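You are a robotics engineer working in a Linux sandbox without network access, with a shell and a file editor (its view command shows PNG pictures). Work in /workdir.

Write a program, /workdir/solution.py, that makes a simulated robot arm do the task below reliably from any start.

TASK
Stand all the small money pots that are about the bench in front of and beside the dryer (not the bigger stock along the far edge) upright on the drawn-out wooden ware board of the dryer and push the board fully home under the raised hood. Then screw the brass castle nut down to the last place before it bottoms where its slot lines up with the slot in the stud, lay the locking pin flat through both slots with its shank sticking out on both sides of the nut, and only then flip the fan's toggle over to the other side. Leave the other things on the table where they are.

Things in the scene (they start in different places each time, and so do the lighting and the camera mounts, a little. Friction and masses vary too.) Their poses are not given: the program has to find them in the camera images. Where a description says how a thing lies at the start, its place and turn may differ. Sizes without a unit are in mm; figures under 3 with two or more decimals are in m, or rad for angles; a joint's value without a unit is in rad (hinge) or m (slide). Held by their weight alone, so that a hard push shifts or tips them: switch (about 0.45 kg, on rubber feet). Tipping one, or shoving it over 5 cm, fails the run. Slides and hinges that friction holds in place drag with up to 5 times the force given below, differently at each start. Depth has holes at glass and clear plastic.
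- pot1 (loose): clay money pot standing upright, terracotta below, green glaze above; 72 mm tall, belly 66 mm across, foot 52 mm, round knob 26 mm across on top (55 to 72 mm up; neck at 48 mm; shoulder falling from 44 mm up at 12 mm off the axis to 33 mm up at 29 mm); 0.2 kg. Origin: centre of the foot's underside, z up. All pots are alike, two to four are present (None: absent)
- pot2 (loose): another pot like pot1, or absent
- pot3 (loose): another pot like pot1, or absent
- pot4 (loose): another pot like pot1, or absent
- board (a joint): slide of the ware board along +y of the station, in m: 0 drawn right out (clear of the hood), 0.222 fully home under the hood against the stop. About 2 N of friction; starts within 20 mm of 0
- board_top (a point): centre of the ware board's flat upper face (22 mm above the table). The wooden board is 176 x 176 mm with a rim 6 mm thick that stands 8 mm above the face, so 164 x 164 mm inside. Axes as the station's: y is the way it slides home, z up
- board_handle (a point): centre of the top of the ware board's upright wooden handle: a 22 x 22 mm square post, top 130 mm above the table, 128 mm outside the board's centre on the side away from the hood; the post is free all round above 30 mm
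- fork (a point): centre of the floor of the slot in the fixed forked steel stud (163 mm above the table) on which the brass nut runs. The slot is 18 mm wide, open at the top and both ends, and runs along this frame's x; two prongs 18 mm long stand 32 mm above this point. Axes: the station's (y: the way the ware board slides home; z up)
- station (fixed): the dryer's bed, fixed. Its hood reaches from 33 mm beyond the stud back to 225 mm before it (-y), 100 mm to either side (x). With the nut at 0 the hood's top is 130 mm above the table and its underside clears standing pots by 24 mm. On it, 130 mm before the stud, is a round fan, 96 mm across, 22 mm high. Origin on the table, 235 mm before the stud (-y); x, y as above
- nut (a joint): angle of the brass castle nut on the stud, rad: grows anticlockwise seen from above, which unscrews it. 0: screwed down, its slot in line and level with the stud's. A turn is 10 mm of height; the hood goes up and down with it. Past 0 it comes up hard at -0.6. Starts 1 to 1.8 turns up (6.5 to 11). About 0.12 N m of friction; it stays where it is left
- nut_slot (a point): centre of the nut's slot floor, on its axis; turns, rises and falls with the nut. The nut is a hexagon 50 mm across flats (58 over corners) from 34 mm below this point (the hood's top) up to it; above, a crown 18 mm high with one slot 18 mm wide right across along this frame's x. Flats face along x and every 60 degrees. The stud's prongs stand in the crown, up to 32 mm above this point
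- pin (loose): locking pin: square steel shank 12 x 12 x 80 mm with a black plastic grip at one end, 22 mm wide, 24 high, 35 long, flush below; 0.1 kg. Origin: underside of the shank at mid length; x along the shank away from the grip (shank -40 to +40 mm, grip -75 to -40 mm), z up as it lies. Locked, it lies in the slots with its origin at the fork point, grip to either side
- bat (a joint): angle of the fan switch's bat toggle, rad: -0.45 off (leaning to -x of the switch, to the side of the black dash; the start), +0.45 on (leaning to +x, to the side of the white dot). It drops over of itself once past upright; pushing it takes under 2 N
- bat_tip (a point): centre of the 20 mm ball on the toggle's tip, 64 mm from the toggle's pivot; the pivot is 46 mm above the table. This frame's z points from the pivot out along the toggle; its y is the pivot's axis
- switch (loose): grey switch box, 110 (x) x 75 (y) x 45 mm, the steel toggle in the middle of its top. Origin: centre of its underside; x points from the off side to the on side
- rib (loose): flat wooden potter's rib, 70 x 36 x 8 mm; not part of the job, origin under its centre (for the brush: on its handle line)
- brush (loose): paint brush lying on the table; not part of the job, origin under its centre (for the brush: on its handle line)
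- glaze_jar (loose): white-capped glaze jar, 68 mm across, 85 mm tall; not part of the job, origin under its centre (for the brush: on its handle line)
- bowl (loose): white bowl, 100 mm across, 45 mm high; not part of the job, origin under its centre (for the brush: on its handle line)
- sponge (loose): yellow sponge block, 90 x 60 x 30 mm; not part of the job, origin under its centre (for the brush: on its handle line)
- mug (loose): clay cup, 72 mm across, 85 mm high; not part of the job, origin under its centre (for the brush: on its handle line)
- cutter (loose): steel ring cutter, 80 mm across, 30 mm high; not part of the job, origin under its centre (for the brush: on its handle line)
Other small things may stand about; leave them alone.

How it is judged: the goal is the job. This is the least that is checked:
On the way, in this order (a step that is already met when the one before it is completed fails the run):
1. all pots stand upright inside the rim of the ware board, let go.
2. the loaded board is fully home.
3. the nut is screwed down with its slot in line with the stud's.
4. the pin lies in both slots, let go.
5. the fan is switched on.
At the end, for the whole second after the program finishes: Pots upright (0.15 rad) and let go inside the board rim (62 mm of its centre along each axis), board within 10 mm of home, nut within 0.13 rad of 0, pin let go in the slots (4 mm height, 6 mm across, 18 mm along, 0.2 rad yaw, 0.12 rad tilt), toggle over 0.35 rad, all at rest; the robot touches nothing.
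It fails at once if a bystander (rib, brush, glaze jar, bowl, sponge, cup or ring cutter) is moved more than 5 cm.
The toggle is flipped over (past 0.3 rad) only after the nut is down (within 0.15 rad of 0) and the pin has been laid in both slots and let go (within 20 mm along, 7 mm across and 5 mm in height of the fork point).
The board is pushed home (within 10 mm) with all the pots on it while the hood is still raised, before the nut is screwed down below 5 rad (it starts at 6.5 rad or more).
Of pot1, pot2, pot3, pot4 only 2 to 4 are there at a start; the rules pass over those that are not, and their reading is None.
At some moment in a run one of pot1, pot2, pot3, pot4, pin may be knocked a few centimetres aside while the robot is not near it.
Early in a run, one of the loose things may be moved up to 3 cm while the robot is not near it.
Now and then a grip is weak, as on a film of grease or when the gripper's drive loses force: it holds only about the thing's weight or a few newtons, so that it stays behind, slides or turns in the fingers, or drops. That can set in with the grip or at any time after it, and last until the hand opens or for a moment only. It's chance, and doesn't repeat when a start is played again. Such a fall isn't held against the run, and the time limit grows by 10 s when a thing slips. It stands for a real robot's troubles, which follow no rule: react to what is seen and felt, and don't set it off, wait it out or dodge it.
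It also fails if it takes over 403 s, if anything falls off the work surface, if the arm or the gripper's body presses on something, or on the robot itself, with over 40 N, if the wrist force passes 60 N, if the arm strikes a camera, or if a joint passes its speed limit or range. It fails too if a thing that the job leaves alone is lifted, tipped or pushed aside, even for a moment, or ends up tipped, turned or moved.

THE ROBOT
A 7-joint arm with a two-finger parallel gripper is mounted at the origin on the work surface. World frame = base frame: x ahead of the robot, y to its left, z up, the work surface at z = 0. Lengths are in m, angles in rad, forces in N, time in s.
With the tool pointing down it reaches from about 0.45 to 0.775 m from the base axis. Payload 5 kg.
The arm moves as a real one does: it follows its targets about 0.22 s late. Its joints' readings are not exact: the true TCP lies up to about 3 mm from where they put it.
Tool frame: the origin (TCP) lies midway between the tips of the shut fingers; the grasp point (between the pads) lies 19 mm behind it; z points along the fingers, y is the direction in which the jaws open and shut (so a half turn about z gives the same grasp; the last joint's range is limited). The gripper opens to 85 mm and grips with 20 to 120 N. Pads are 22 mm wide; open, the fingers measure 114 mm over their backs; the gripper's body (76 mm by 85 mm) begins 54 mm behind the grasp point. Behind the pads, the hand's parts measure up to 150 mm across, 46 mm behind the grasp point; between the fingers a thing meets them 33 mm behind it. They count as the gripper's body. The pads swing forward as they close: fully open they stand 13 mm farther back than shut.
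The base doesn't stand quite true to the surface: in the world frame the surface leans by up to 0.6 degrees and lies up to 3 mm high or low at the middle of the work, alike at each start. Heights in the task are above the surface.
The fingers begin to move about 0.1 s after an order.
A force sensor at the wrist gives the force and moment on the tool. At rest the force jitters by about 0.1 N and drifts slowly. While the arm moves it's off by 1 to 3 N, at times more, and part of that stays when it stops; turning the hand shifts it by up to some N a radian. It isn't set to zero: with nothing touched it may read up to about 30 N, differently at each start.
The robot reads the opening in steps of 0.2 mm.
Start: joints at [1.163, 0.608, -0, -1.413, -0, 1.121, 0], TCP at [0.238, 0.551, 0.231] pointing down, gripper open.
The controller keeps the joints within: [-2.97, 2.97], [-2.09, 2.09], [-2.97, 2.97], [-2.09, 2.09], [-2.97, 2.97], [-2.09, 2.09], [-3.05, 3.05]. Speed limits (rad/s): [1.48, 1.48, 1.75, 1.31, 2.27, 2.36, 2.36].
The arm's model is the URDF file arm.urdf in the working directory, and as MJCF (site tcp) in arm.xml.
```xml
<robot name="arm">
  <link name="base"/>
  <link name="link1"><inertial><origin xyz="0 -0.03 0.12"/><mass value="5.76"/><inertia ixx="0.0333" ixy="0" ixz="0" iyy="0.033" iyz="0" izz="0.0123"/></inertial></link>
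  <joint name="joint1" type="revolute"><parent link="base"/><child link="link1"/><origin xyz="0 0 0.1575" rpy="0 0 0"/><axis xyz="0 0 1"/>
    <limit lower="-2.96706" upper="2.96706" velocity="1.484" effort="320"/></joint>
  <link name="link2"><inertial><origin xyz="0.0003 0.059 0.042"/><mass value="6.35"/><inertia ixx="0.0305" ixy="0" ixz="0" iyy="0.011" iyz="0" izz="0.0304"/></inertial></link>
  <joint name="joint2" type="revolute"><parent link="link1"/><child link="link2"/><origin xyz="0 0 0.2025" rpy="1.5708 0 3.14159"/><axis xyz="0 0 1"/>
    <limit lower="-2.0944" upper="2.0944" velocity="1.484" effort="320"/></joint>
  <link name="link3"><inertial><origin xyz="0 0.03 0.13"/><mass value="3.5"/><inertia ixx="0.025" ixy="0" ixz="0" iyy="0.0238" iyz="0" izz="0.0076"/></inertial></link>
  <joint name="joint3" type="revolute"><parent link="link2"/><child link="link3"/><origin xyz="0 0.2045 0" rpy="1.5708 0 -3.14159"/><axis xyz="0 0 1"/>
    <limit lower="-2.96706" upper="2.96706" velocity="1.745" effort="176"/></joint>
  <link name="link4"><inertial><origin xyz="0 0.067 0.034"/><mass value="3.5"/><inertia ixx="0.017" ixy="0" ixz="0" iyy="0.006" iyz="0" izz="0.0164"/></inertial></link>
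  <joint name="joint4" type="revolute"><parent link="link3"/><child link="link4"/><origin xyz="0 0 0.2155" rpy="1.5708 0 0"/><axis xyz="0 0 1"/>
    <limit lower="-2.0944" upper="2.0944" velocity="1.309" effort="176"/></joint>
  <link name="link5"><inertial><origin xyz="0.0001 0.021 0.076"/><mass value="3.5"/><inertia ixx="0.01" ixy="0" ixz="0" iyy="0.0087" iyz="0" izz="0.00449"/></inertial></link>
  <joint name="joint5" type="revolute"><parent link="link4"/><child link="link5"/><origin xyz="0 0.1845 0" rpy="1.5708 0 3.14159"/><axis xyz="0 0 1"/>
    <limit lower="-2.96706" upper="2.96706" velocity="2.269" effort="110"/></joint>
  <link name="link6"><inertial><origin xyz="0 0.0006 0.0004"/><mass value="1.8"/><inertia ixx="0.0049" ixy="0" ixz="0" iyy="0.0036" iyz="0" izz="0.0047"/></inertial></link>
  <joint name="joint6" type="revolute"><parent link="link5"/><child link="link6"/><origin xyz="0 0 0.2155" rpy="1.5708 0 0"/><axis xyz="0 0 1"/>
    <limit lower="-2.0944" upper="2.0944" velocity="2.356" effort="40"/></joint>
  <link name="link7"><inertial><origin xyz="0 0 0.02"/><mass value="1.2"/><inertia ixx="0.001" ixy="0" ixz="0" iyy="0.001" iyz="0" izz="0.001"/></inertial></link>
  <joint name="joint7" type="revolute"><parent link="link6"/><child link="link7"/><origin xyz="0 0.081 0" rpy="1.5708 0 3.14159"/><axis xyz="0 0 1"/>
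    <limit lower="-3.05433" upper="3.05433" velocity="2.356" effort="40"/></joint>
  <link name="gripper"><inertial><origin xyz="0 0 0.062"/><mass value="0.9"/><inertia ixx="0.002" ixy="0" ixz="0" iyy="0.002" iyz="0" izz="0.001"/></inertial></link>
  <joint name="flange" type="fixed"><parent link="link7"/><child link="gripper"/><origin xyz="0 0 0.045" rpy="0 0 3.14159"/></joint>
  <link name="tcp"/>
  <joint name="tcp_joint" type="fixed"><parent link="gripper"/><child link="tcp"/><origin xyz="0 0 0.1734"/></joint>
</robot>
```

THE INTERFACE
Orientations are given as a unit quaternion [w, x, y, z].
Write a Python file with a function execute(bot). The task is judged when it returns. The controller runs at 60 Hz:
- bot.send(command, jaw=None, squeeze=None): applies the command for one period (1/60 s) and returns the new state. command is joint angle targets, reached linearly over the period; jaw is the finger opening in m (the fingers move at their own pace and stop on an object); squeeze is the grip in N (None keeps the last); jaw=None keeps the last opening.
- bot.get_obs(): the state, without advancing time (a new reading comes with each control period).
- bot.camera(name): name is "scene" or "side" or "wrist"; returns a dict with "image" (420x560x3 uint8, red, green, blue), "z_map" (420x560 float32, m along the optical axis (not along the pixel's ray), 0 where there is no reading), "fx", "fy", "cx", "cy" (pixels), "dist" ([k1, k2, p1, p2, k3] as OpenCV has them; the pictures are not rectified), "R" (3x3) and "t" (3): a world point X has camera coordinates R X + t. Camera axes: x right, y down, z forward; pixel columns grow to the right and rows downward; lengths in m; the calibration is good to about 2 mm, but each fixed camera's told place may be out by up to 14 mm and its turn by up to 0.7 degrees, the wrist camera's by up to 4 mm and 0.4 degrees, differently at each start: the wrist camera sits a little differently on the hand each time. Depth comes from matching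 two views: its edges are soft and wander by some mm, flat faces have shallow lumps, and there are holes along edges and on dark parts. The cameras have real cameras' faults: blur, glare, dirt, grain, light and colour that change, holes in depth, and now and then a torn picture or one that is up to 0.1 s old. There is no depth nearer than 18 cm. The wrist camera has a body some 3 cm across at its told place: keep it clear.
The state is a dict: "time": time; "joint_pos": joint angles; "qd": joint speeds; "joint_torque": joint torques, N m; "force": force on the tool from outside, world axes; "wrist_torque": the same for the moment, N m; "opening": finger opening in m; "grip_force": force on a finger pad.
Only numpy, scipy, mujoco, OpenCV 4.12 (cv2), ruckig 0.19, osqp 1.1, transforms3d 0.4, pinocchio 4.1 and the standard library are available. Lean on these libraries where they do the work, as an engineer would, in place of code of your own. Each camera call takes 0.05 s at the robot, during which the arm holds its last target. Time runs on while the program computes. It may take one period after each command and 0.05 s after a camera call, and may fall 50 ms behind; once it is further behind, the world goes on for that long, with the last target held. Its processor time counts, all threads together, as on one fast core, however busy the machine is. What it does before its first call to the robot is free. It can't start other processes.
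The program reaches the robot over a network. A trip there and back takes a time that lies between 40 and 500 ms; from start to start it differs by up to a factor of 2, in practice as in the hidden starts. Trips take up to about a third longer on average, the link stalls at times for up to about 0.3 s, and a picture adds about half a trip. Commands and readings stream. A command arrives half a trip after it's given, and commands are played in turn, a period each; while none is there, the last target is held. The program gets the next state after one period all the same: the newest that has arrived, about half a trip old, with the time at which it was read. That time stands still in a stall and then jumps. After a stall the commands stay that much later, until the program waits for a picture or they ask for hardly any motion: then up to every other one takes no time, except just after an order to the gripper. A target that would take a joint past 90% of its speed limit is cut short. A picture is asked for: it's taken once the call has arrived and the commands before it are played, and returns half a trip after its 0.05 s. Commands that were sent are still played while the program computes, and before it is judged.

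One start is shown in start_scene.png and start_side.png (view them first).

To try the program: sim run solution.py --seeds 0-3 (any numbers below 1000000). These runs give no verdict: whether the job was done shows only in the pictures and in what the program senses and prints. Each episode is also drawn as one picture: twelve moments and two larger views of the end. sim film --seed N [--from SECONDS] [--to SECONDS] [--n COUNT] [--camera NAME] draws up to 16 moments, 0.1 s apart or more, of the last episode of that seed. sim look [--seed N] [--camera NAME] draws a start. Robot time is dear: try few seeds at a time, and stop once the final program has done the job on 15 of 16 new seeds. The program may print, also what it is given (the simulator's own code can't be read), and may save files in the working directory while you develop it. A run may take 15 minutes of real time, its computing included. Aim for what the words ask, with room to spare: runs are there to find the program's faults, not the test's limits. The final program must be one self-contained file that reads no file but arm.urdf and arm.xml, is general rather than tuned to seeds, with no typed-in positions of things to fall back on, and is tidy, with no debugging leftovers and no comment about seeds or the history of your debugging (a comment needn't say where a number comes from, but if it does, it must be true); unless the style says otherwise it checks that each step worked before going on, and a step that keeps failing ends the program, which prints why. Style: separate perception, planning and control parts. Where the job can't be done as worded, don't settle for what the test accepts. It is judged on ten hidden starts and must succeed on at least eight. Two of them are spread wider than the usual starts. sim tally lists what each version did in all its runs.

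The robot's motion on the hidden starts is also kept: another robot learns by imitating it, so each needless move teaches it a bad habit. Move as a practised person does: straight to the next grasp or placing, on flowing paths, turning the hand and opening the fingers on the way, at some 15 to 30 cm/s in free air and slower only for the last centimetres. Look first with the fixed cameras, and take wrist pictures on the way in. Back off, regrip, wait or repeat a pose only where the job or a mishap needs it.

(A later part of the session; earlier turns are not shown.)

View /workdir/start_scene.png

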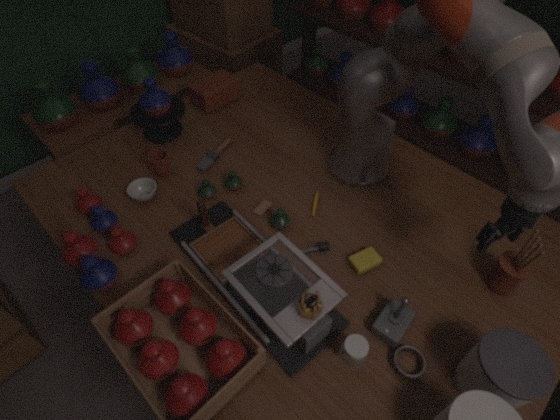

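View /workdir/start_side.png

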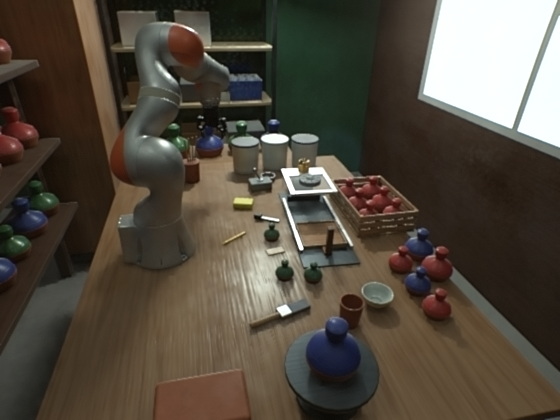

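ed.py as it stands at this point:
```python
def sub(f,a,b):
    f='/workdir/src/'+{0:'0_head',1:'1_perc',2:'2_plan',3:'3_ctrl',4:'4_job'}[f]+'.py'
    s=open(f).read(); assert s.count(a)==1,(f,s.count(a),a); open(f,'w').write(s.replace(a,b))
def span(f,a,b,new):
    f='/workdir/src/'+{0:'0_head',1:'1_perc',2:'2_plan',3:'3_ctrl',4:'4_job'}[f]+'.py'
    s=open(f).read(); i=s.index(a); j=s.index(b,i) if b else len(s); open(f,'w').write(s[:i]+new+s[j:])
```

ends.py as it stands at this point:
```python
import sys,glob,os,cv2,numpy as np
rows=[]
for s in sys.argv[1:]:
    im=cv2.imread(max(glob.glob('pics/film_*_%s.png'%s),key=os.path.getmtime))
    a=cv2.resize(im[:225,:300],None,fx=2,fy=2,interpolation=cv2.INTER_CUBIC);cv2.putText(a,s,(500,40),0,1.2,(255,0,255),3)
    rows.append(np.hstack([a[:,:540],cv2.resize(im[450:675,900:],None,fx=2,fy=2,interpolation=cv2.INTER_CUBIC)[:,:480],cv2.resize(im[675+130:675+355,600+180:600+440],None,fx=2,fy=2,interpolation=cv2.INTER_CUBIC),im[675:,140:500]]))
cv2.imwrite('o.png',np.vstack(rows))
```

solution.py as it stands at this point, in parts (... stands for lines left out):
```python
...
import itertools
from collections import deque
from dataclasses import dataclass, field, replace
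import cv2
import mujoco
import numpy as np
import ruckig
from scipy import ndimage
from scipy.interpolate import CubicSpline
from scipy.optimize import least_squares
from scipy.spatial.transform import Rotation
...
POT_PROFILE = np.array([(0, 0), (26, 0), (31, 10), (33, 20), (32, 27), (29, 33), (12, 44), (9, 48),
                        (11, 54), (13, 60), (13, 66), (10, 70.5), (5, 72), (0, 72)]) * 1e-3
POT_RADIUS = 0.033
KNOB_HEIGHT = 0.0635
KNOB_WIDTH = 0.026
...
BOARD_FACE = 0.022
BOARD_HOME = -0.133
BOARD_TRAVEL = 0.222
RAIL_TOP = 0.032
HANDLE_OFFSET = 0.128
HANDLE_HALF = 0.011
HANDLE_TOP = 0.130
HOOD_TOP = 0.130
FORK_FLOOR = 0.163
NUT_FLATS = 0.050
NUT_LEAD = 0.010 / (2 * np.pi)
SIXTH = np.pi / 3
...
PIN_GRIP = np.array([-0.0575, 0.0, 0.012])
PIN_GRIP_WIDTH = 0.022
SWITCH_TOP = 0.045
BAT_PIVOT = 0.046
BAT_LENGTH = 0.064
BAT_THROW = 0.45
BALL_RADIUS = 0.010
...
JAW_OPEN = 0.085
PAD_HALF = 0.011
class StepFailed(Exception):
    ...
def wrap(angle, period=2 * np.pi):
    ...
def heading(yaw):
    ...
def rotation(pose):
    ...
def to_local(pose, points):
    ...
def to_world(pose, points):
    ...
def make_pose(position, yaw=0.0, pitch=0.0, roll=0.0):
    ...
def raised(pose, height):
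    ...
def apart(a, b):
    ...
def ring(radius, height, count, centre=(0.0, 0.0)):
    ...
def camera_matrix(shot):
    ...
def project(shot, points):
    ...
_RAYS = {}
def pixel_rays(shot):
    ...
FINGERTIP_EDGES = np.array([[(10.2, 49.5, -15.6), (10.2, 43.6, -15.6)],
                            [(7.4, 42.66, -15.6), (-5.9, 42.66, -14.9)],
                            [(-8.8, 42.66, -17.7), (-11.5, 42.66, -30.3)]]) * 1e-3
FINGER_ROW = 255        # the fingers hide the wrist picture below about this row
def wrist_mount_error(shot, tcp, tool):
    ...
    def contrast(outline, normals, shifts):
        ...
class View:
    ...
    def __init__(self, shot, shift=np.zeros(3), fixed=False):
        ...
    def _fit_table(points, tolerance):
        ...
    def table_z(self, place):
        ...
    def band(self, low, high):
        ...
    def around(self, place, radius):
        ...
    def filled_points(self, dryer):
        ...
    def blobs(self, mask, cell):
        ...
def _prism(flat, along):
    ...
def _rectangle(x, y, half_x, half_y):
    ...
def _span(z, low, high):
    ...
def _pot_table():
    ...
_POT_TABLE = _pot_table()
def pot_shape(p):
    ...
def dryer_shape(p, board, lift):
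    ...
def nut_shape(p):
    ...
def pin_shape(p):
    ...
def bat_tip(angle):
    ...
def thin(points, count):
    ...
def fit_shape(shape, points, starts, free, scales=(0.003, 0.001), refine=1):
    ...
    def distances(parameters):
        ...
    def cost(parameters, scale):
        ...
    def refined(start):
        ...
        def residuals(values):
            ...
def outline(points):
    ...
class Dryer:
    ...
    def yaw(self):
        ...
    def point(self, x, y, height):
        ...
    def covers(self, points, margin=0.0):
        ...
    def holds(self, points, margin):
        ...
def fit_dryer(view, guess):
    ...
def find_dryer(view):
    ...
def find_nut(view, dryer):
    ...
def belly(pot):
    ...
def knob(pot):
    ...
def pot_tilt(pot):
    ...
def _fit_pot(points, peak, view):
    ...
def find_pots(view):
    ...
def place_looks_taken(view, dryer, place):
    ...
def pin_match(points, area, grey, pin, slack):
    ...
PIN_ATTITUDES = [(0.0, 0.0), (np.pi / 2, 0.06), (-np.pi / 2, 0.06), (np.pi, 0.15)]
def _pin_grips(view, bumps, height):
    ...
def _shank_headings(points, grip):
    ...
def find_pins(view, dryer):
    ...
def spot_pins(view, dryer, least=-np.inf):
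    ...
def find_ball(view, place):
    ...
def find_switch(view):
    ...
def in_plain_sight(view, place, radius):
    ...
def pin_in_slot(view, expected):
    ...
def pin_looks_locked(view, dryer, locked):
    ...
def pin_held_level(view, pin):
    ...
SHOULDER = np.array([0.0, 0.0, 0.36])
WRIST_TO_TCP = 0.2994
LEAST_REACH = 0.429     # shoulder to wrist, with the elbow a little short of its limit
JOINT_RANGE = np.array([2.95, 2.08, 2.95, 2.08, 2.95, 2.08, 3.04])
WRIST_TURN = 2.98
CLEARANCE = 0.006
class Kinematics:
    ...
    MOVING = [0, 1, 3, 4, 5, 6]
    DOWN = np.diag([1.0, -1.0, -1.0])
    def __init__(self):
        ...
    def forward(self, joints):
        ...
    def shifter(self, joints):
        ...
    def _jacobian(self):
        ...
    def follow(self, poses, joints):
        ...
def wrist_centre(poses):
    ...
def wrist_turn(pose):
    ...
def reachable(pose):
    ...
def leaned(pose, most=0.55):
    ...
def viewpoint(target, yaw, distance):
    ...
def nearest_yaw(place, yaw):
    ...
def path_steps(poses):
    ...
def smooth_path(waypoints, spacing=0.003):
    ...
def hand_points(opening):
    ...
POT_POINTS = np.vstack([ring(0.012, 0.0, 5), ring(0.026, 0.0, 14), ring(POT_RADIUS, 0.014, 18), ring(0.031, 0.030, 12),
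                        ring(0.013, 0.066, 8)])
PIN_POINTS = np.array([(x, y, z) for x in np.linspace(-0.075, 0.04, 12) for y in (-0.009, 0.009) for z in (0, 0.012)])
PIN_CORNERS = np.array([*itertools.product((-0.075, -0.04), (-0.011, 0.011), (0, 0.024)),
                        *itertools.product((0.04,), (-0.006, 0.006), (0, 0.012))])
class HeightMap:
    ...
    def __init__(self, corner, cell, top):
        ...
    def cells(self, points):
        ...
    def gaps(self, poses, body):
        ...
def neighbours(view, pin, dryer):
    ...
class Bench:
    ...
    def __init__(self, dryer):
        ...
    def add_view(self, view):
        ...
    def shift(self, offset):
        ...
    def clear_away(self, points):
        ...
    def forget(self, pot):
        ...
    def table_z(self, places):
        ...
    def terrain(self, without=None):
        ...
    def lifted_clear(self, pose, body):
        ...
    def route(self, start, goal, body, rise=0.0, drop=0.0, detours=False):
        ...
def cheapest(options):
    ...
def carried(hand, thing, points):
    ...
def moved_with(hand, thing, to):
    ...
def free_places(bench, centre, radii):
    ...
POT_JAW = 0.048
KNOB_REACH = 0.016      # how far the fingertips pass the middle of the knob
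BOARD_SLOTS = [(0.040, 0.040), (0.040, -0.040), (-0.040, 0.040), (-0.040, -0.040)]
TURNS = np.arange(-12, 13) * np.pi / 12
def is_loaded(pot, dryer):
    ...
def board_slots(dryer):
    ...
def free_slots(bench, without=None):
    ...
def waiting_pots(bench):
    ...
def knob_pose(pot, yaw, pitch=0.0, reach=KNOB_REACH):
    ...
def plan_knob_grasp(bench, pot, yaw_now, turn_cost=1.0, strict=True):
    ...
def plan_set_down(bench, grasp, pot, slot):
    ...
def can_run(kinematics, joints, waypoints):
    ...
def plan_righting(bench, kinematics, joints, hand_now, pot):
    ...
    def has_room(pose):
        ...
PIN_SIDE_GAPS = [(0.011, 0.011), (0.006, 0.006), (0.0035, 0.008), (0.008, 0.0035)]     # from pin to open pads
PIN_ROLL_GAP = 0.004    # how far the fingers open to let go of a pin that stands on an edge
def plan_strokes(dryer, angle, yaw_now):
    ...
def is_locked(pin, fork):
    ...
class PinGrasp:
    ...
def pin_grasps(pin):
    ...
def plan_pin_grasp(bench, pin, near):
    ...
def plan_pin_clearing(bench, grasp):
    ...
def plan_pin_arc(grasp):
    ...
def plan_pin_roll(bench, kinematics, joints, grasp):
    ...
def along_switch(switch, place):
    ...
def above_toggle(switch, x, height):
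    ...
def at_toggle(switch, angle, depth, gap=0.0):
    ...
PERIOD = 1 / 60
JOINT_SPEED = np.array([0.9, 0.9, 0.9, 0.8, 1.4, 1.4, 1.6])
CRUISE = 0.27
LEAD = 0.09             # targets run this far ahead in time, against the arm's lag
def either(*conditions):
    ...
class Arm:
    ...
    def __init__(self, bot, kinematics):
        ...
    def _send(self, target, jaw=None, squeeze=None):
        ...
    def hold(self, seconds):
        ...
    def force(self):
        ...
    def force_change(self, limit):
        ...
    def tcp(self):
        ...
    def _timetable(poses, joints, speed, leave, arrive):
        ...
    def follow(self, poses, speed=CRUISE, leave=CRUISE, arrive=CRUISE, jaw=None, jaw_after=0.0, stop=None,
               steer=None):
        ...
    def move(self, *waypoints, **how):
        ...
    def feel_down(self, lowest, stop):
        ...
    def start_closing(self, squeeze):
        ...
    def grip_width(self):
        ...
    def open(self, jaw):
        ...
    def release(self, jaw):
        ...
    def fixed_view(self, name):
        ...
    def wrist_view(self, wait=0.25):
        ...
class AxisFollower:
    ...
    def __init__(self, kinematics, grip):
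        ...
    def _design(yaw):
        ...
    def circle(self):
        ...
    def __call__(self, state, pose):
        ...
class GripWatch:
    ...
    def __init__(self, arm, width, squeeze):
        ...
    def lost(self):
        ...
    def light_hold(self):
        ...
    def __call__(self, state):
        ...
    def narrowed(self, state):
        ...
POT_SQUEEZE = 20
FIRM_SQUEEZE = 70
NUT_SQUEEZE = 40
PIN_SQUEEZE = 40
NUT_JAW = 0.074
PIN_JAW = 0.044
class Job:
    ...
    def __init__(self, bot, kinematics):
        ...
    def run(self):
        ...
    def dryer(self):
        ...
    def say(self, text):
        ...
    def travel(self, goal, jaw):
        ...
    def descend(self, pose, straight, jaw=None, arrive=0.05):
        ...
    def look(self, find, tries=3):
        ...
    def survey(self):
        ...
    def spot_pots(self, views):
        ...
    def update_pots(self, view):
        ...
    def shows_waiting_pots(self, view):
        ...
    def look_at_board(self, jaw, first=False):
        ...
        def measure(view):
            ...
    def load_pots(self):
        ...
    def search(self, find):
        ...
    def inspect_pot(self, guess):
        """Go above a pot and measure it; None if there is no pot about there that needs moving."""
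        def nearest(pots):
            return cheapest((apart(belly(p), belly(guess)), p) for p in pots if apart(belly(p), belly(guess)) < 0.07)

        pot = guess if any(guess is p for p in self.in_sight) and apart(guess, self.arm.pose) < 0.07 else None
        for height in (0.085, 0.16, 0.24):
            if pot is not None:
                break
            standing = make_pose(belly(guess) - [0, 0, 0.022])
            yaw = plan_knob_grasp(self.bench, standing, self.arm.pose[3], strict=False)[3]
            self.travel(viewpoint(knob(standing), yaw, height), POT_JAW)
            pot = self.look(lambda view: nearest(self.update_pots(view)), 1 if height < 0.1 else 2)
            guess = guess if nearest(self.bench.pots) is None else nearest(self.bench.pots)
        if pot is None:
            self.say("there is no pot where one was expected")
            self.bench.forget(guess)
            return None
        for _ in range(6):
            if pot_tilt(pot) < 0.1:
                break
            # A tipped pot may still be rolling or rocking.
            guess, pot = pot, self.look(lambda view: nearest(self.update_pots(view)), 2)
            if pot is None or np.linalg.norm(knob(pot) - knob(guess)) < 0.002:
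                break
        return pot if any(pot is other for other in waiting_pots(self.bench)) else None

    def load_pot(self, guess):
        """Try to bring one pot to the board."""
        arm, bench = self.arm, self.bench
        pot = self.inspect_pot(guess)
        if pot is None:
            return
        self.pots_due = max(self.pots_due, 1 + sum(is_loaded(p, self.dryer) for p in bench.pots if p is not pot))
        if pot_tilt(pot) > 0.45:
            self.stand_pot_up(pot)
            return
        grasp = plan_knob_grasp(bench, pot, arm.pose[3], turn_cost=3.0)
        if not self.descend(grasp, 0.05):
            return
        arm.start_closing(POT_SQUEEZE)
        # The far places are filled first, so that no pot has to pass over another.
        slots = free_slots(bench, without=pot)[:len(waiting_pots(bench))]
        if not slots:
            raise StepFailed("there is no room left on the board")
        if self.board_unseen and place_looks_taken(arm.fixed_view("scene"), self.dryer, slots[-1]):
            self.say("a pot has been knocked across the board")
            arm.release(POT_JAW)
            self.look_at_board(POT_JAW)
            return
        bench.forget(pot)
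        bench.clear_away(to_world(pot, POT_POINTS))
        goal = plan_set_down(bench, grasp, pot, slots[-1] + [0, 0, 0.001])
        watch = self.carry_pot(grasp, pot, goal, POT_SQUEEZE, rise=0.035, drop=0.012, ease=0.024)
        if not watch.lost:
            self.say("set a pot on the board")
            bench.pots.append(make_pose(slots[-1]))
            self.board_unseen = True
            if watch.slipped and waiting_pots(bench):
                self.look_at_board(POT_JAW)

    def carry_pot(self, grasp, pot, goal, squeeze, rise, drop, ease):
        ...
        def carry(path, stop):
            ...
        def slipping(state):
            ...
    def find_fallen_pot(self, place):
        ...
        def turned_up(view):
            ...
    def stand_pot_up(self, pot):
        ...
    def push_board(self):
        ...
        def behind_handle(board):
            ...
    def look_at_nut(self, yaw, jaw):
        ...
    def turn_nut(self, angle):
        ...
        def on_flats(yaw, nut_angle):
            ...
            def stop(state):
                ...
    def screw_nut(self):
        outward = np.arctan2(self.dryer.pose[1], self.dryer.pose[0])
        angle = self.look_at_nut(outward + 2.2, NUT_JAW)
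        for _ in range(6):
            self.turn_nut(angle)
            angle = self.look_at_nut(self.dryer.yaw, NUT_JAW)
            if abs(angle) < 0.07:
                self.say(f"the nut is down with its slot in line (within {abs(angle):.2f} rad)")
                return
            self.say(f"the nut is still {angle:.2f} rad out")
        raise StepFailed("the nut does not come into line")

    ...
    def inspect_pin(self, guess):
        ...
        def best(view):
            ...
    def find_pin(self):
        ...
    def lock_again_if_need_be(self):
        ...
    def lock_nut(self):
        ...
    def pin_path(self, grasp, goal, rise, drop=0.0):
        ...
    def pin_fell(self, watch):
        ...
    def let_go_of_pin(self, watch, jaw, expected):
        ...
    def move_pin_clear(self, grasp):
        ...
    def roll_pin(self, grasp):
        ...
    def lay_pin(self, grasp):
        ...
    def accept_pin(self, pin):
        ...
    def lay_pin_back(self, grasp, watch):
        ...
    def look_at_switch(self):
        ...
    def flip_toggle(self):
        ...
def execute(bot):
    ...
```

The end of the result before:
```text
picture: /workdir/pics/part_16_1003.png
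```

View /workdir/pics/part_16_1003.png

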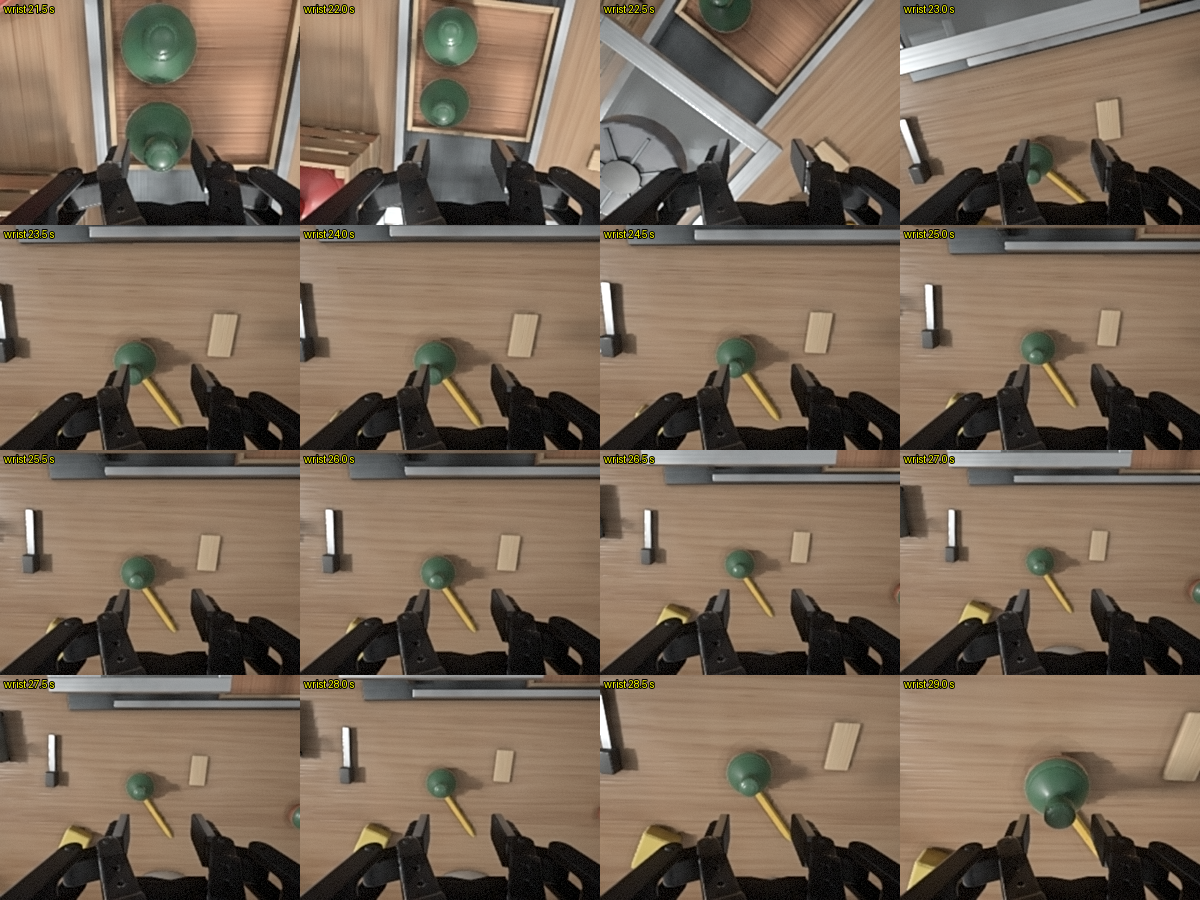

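```bash
cd /workdir && python3 - <<'E'
from ed import *
span(4,'''        def nearest(pots):''','''        for _ in range(6):
            if pot_tilt''','''        def nearest(pots):
            # A knocked pot may be some way off, but one that is already in its place is not mistaken for it.
            return cheapest((apart(belly(p), belly(guess)), p) for p in pots
                            if apart(belly(p), belly(guess)) < (0.04 if is_loaded(p, self.dryer) else 0.12))

        def below_hand(pot):
            return apart(belly(pot), self.arm.pose) < 0.07

        pot, height = guess if any(guess is p for p in self.in_sight) and below_hand(guess) else None, 0.085
        for _ in range(5):
            if pot is not None or height > 0.25:
                break
            standing = make_pose(belly(guess) - [0, 0, 0.022])
            yaw = plan_knob_grasp(self.bench, standing, self.arm.pose[3], strict=False)[3]
            self.travel(viewpoint(knob(standing), yaw, height), POT_JAW)
            pot = self.look(lambda view: nearest(self.update_pots(view)), 1 if height < 0.1 else 2)
            likely = nearest(self.bench.pots) if pot is None else pot
            moved = likely is not None and apart(belly(likely), belly(guess)) > 0.03
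            guess, height = guess if likely is None else likely, 0.085 if moved else height + 0.08
            if moved and not below_hand(guess):
                pot = None
''' + '''        if pot is None:
            self.say("there is no pot where one was expected")
            self.bench.forget(guess)
            return None
''')
sub(4,'''        pot, height = guess if any(guess is p for p in self.in_sight) and below_hand(guess) else None, 0.085
''','''        pot = guess if any(guess is p for p in self.in_sight) and below_hand(guess) else None
        height = 0.085
''')
sub(4,'''            guess, height = guess if likely is None else likely, 0.085 if moved else height + 0.08
''','''            guess = guess if likely is None else likely
            height = 0.085 if moved else height + 0.08
''')
E
cat src/[0-4]_*.py > solution.py; awk 'length>120' solution.py; md5sum solution.py; sed -i 's/(500,40)/(400,40)/' ends.py
sim run solution.py --seeds 1003,2000-2003 | grep -v 'drawn, picture\|  printed:'; sim tally | tail -1; python3 ends.py 2000 2001 2002 2003
```

View /workdir/o.png

```text
33eee80f6f6bb6ad3eb19b085f5a9b93  solution.py
seed 1003: ran (79.54 s, 1.67 s of it while the program computed)
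  peaks (forces smoothed over 0.04 s; joint_speed as a share of its limit): {'wrist_N': 18.84, 'joint_speed': 0.68}
       0.0 s  found the dryer and 4 pots
      11.6 s  set a pot on the board
      18.5 s  set a pot on the board
      26.6 s  set a pot on the board
      34.2 s  set a pot on the board
      36.3 s  4 pots stand on the board
      43.0 s  the board is home (within 0.4 mm)
      60.9 s  the nut is down with its slot in line (within 0.03 rad)
      70.9 s  the pin lies in both slots (within 1.2 mm)
      77.6 s  the fan is on (toggle at 0.46 rad)
      77.6 s  the job is done
seed 2000: ran (64.72 s, 0.62 s of it while the program computed)
  peaks (forces smoothed over 0.04 s; joint_speed as a share of its limit): {'wrist_N': 22.72, 'joint_speed': 0.68}
       0.0 s  found the dryer and 2 pots
      10.8 s  set a pot on the board
      18.0 s  set a pot on the board
      19.5 s  2 pots stand on the board
      27.4 s  the board is home (within 0.8 mm)
      46.9 s  the nut is down with its slot in line (within 0.01 rad)
      56.5 s  the pin lies in both slots (within 0.8 mm)
      62.8 s  the fan is on (toggle at 0.46 rad)
      62.8 s  the job is done
seed 2001: ran (73.12 s, 0.68 s of it while the program computed)
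  peaks (forces smoothed over 0.04 s; joint_speed as a share of its limit): {'wrist_N': 18.61, 'joint_speed': 0.68}
       0.0 s  found the dryer and 2 pots
       9.6 s  the pot slipped from the fingers
      15.7 s  set a pot on the board
      23.1 s  set a pot on the board
      25.0 s  2 pots stand on the board
      32.5 s  the board is home (within 0.1 mm)
      50.5 s  the nut is down with its slot in line (within 0.02 rad)
      56.0 s  the pin slipped from the fingers
      64.7 s  the pin lies in both slots (within 2.7 mm)
      71.1 s  the fan is on (toggle at 0.46 rad)
      71.1 s  the job is done
seed 2002: ran (60.77 s, 0.66 s of it while the program computed)
  peaks (forces smoothed over 0.04 s; joint_speed as a share of its limit): {'wrist_N': 18.2, 'joint_speed': 0.68}
       0.0 s  found the dryer and 2 pots
      10.7 s  set a pot on the board
      17.7 s  set a pot on the board
      19.6 s  2 pots stand on the board
      27.1 s  the board is home (within 0.2 mm)
      42.7 s  the nut is down with its slot in line (within 0.04 rad)
      52.6 s  the pin lies in both slots (within 2.1 mm)
      58.8 s  the fan is on (toggle at 0.45 rad)
      58.8 s  the job is done
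seed 2003: ran (71.14 s, 1.11 s of it while the program computed)
  peaks (forces smoothed over 0.04 s; joint_speed as a share of its limit): {'wrist_N': 21.8, 'joint_speed': 0.68}
       0.0 s  found the dryer and 3 pots
      11.4 s  set a pot on the board
      18.7 s  set a pot on the board
      27.1 s  set a pot on the board
      28.6 s  3 pots stand on the board
      36.2 s  the board is home (within 0.1 mm)
      53.0 s  the nut is down with its slot in line (within 0.02 rad)
      62.9 s  the pin lies in both slots (within 1.0 mm)
      69.1 s  the fan is on (toggle at 0.45 rad)
      69.1 s  the job is done
5 run
version 25, solution.py as it stands: 5 runs, on seeds 1003,2000-2003; peak wrist force 23 N, highest fall 0 mm, largest shift of a thing to be left alone 0 mm
```

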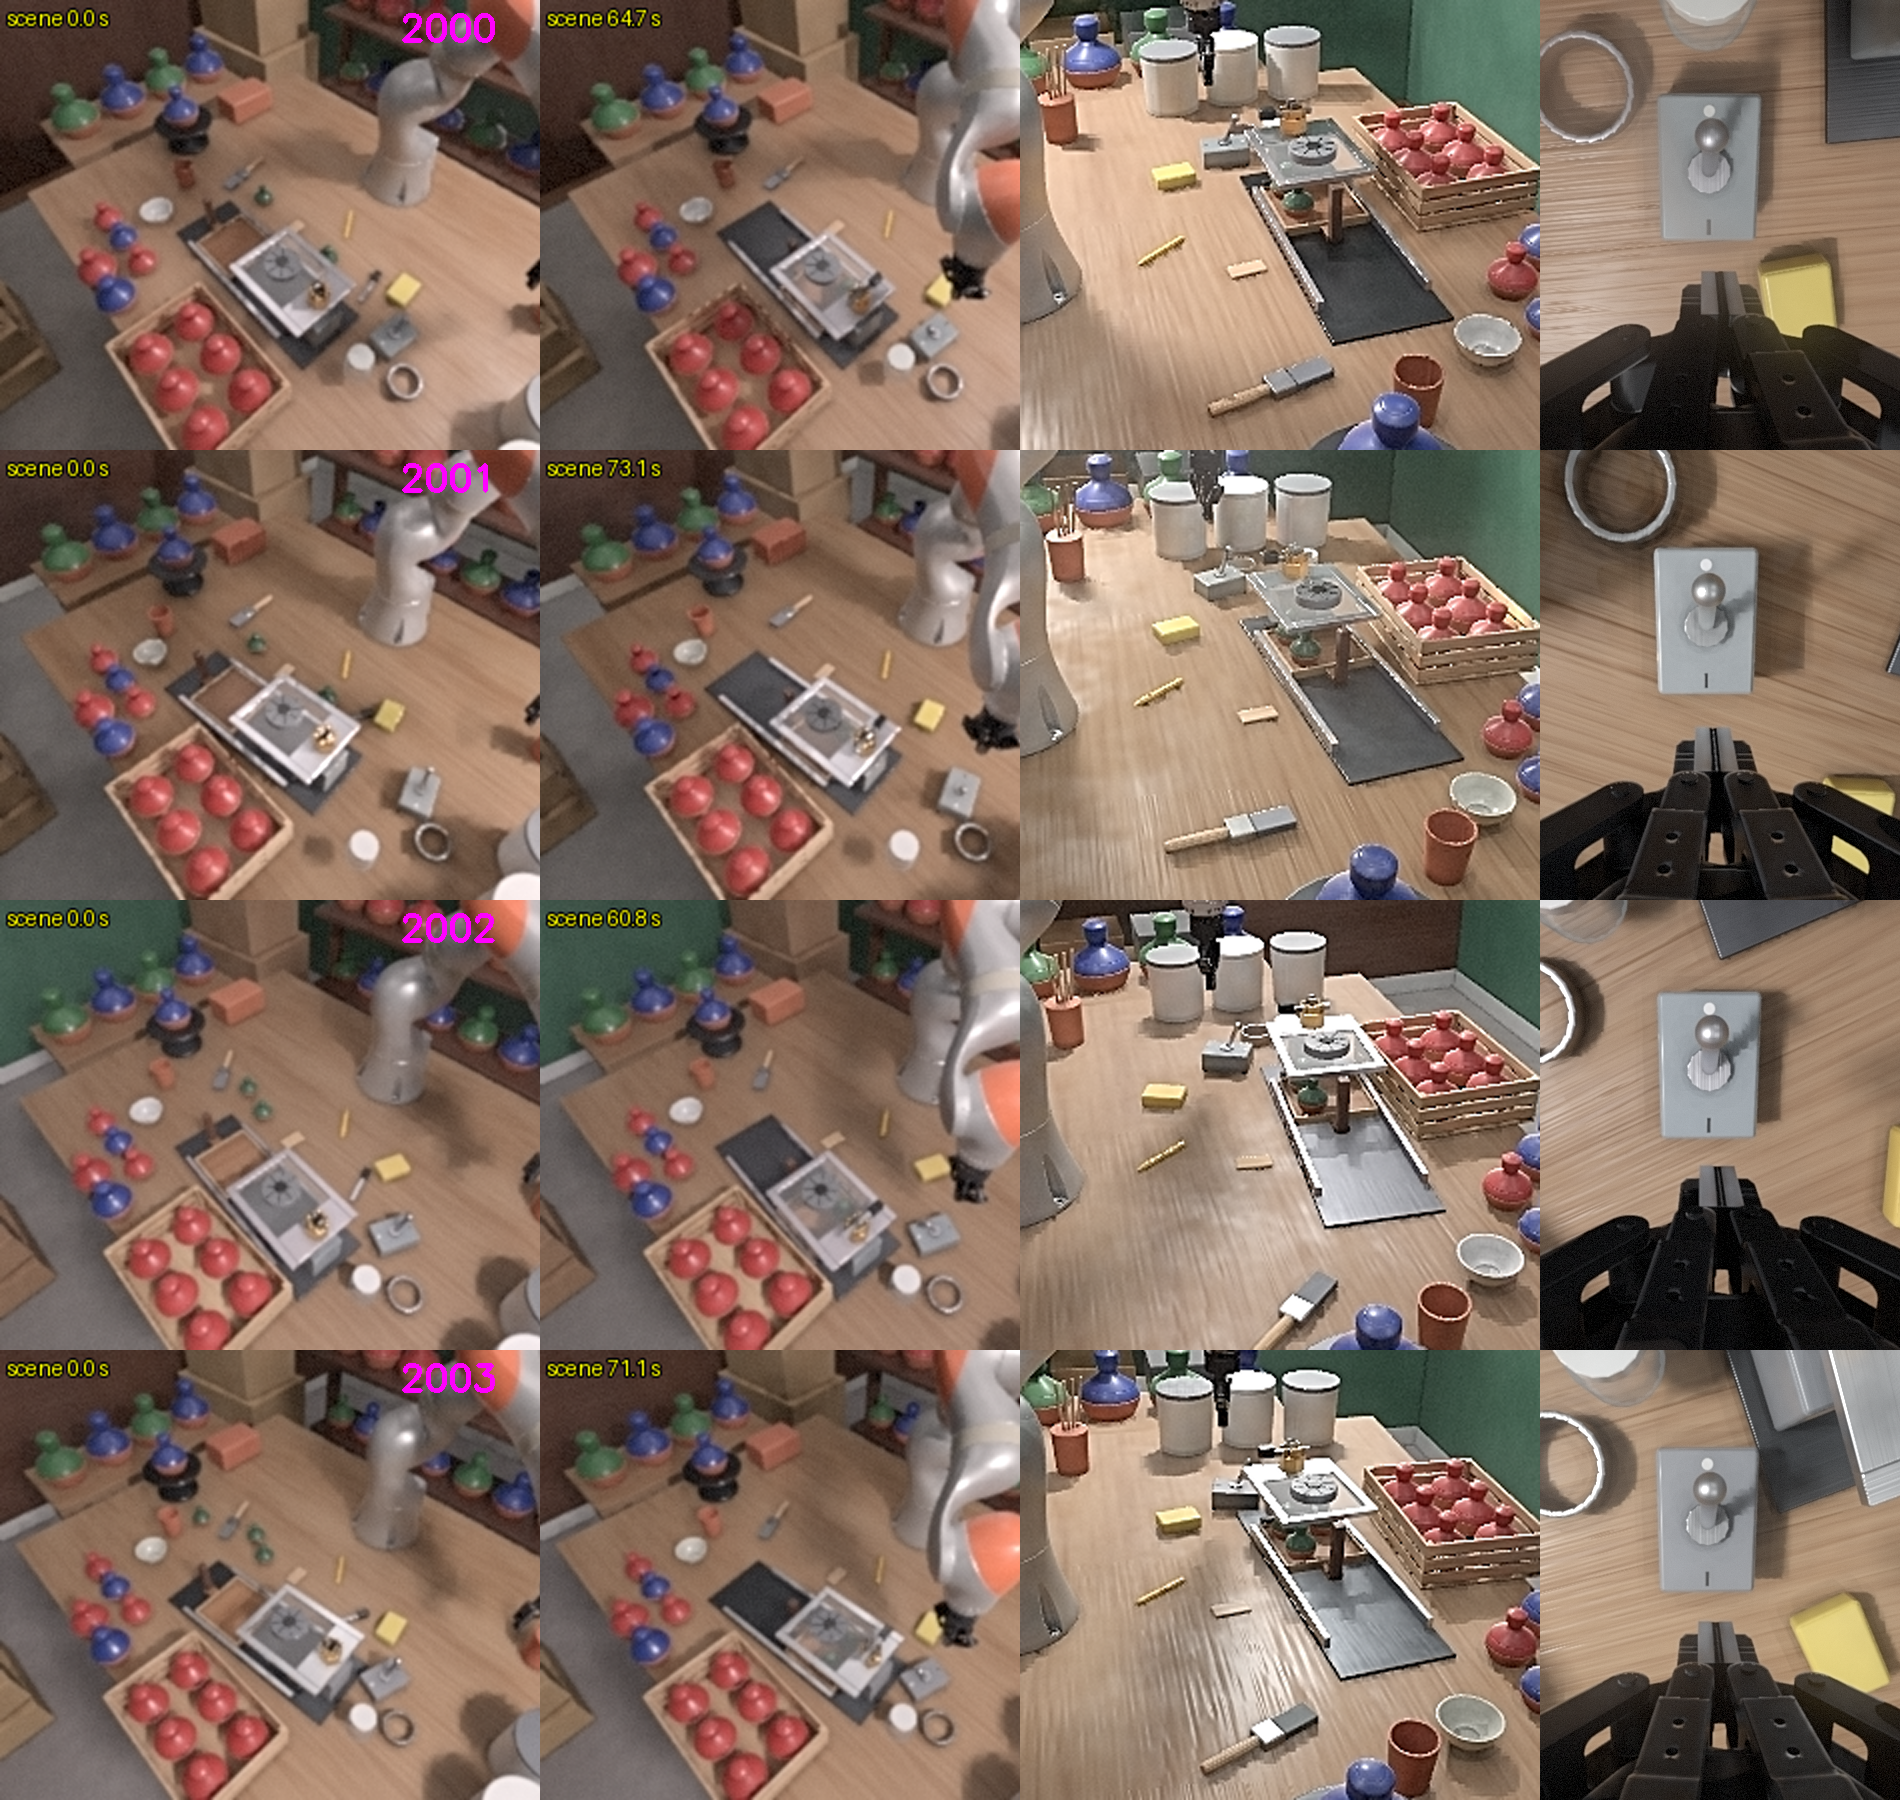

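```bash
cd /workdir && sim run solution.py --seeds 2004-2007 | grep -v 'drawn, picture\|  printed:'; sim tally | tail -1; python3 ends.py 2004 2005 2006 2007
```

View /workdir/o.png

```text
seed 2004: ran (60.2 s, 0.78 s of it while the program computed)
  peaks (forces smoothed over 0.04 s; joint_speed as a share of its limit): {'wrist_N': 19.81, 'joint_speed': 0.68}
       0.0 s  found the dryer and 2 pots
      11.1 s  set a pot on the board
      18.3 s  set a pot on the board
      19.8 s  2 pots stand on the board
      27.1 s  the board is home (within 0.3 mm)
      42.4 s  the nut is down with its slot in line (within 0.01 rad)
      52.1 s  the pin lies in both slots (within 0.7 mm)
      58.3 s  the fan is on (toggle at 0.45 rad)
      58.3 s  the job is done
seed 2005: ran (96.09 s, 2.5 s of it while the program computed)
  peaks (forces smoothed over 0.04 s; joint_speed as a share of its limit): {'wrist_N': 21.3, 'joint_speed': 0.68}
       0.0 s  found the dryer and 4 pots
      11.1 s  set a pot on the board
      16.4 s  the pot slipped from the fingers
      21.1 s  the pot slipped from the fingers
      27.9 s  set a pot on the board
      35.6 s  set a pot on the board
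      43.7 s  set a pot on the board
      49.3 s  there is no pot where one was expected
      51.9 s  4 pots stand on the board
      59.2 s  the board is home (within 0.8 mm)
      78.5 s  the nut is down with its slot in line (within 0.01 rad)
      88.0 s  the pin lies in both slots (within 0.4 mm)
      94.2 s  the fan is on (toggle at 0.45 rad)
      94.2 s  the job is done
seed 2006: ran (66.37 s, 0.62 s of it while the program computed)
  peaks (forces smoothed over 0.04 s; joint_speed as a share of its limit): {'wrist_N': 26.23, 'joint_speed': 0.68}
       0.0 s  found the dryer and 2 pots
      11.3 s  set a pot on the board
      18.6 s  set a pot on the board
      21.4 s  2 pots stand on the board
      29.4 s  the board is home (within 0.3 mm)
      46.9 s  the nut is down with its slot in line (within 0.02 rad)
      57.5 s  the pin lies in both slots (within 0.7 mm)
      64.1 s  the fan is on (toggle at 0.45 rad)
      64.1 s  the job is done
seed 2007: ran (69.53 s, 0.81 s of it while the program computed)
  peaks (forces smoothed over 0.04 s; joint_speed as a share of its limit): {'wrist_N': 18.24, 'joint_speed': 0.68}
       0.0 s  found the dryer and 3 pots
      11.8 s  set a pot on the board
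      18.9 s  set a pot on the board
      26.3 s  set a pot on the board
      27.8 s  3 pots stand on the board
      35.7 s  the board is home (within 0.4 mm)
      50.6 s  the nut is down with its slot in line (within 0.02 rad)
      60.8 s  the pin lies in both slots (within 0.7 mm)
      67.4 s  the fan is on (toggle at 0.45 rad)
      67.4 s  the job is done
4 run
version 25, solution.py as it stands: 9 runs, on seeds 1003,2000-2007; peak wrist force 26 N, highest fall 0 mm, largest shift of a thing to be left alone 0 mm
```

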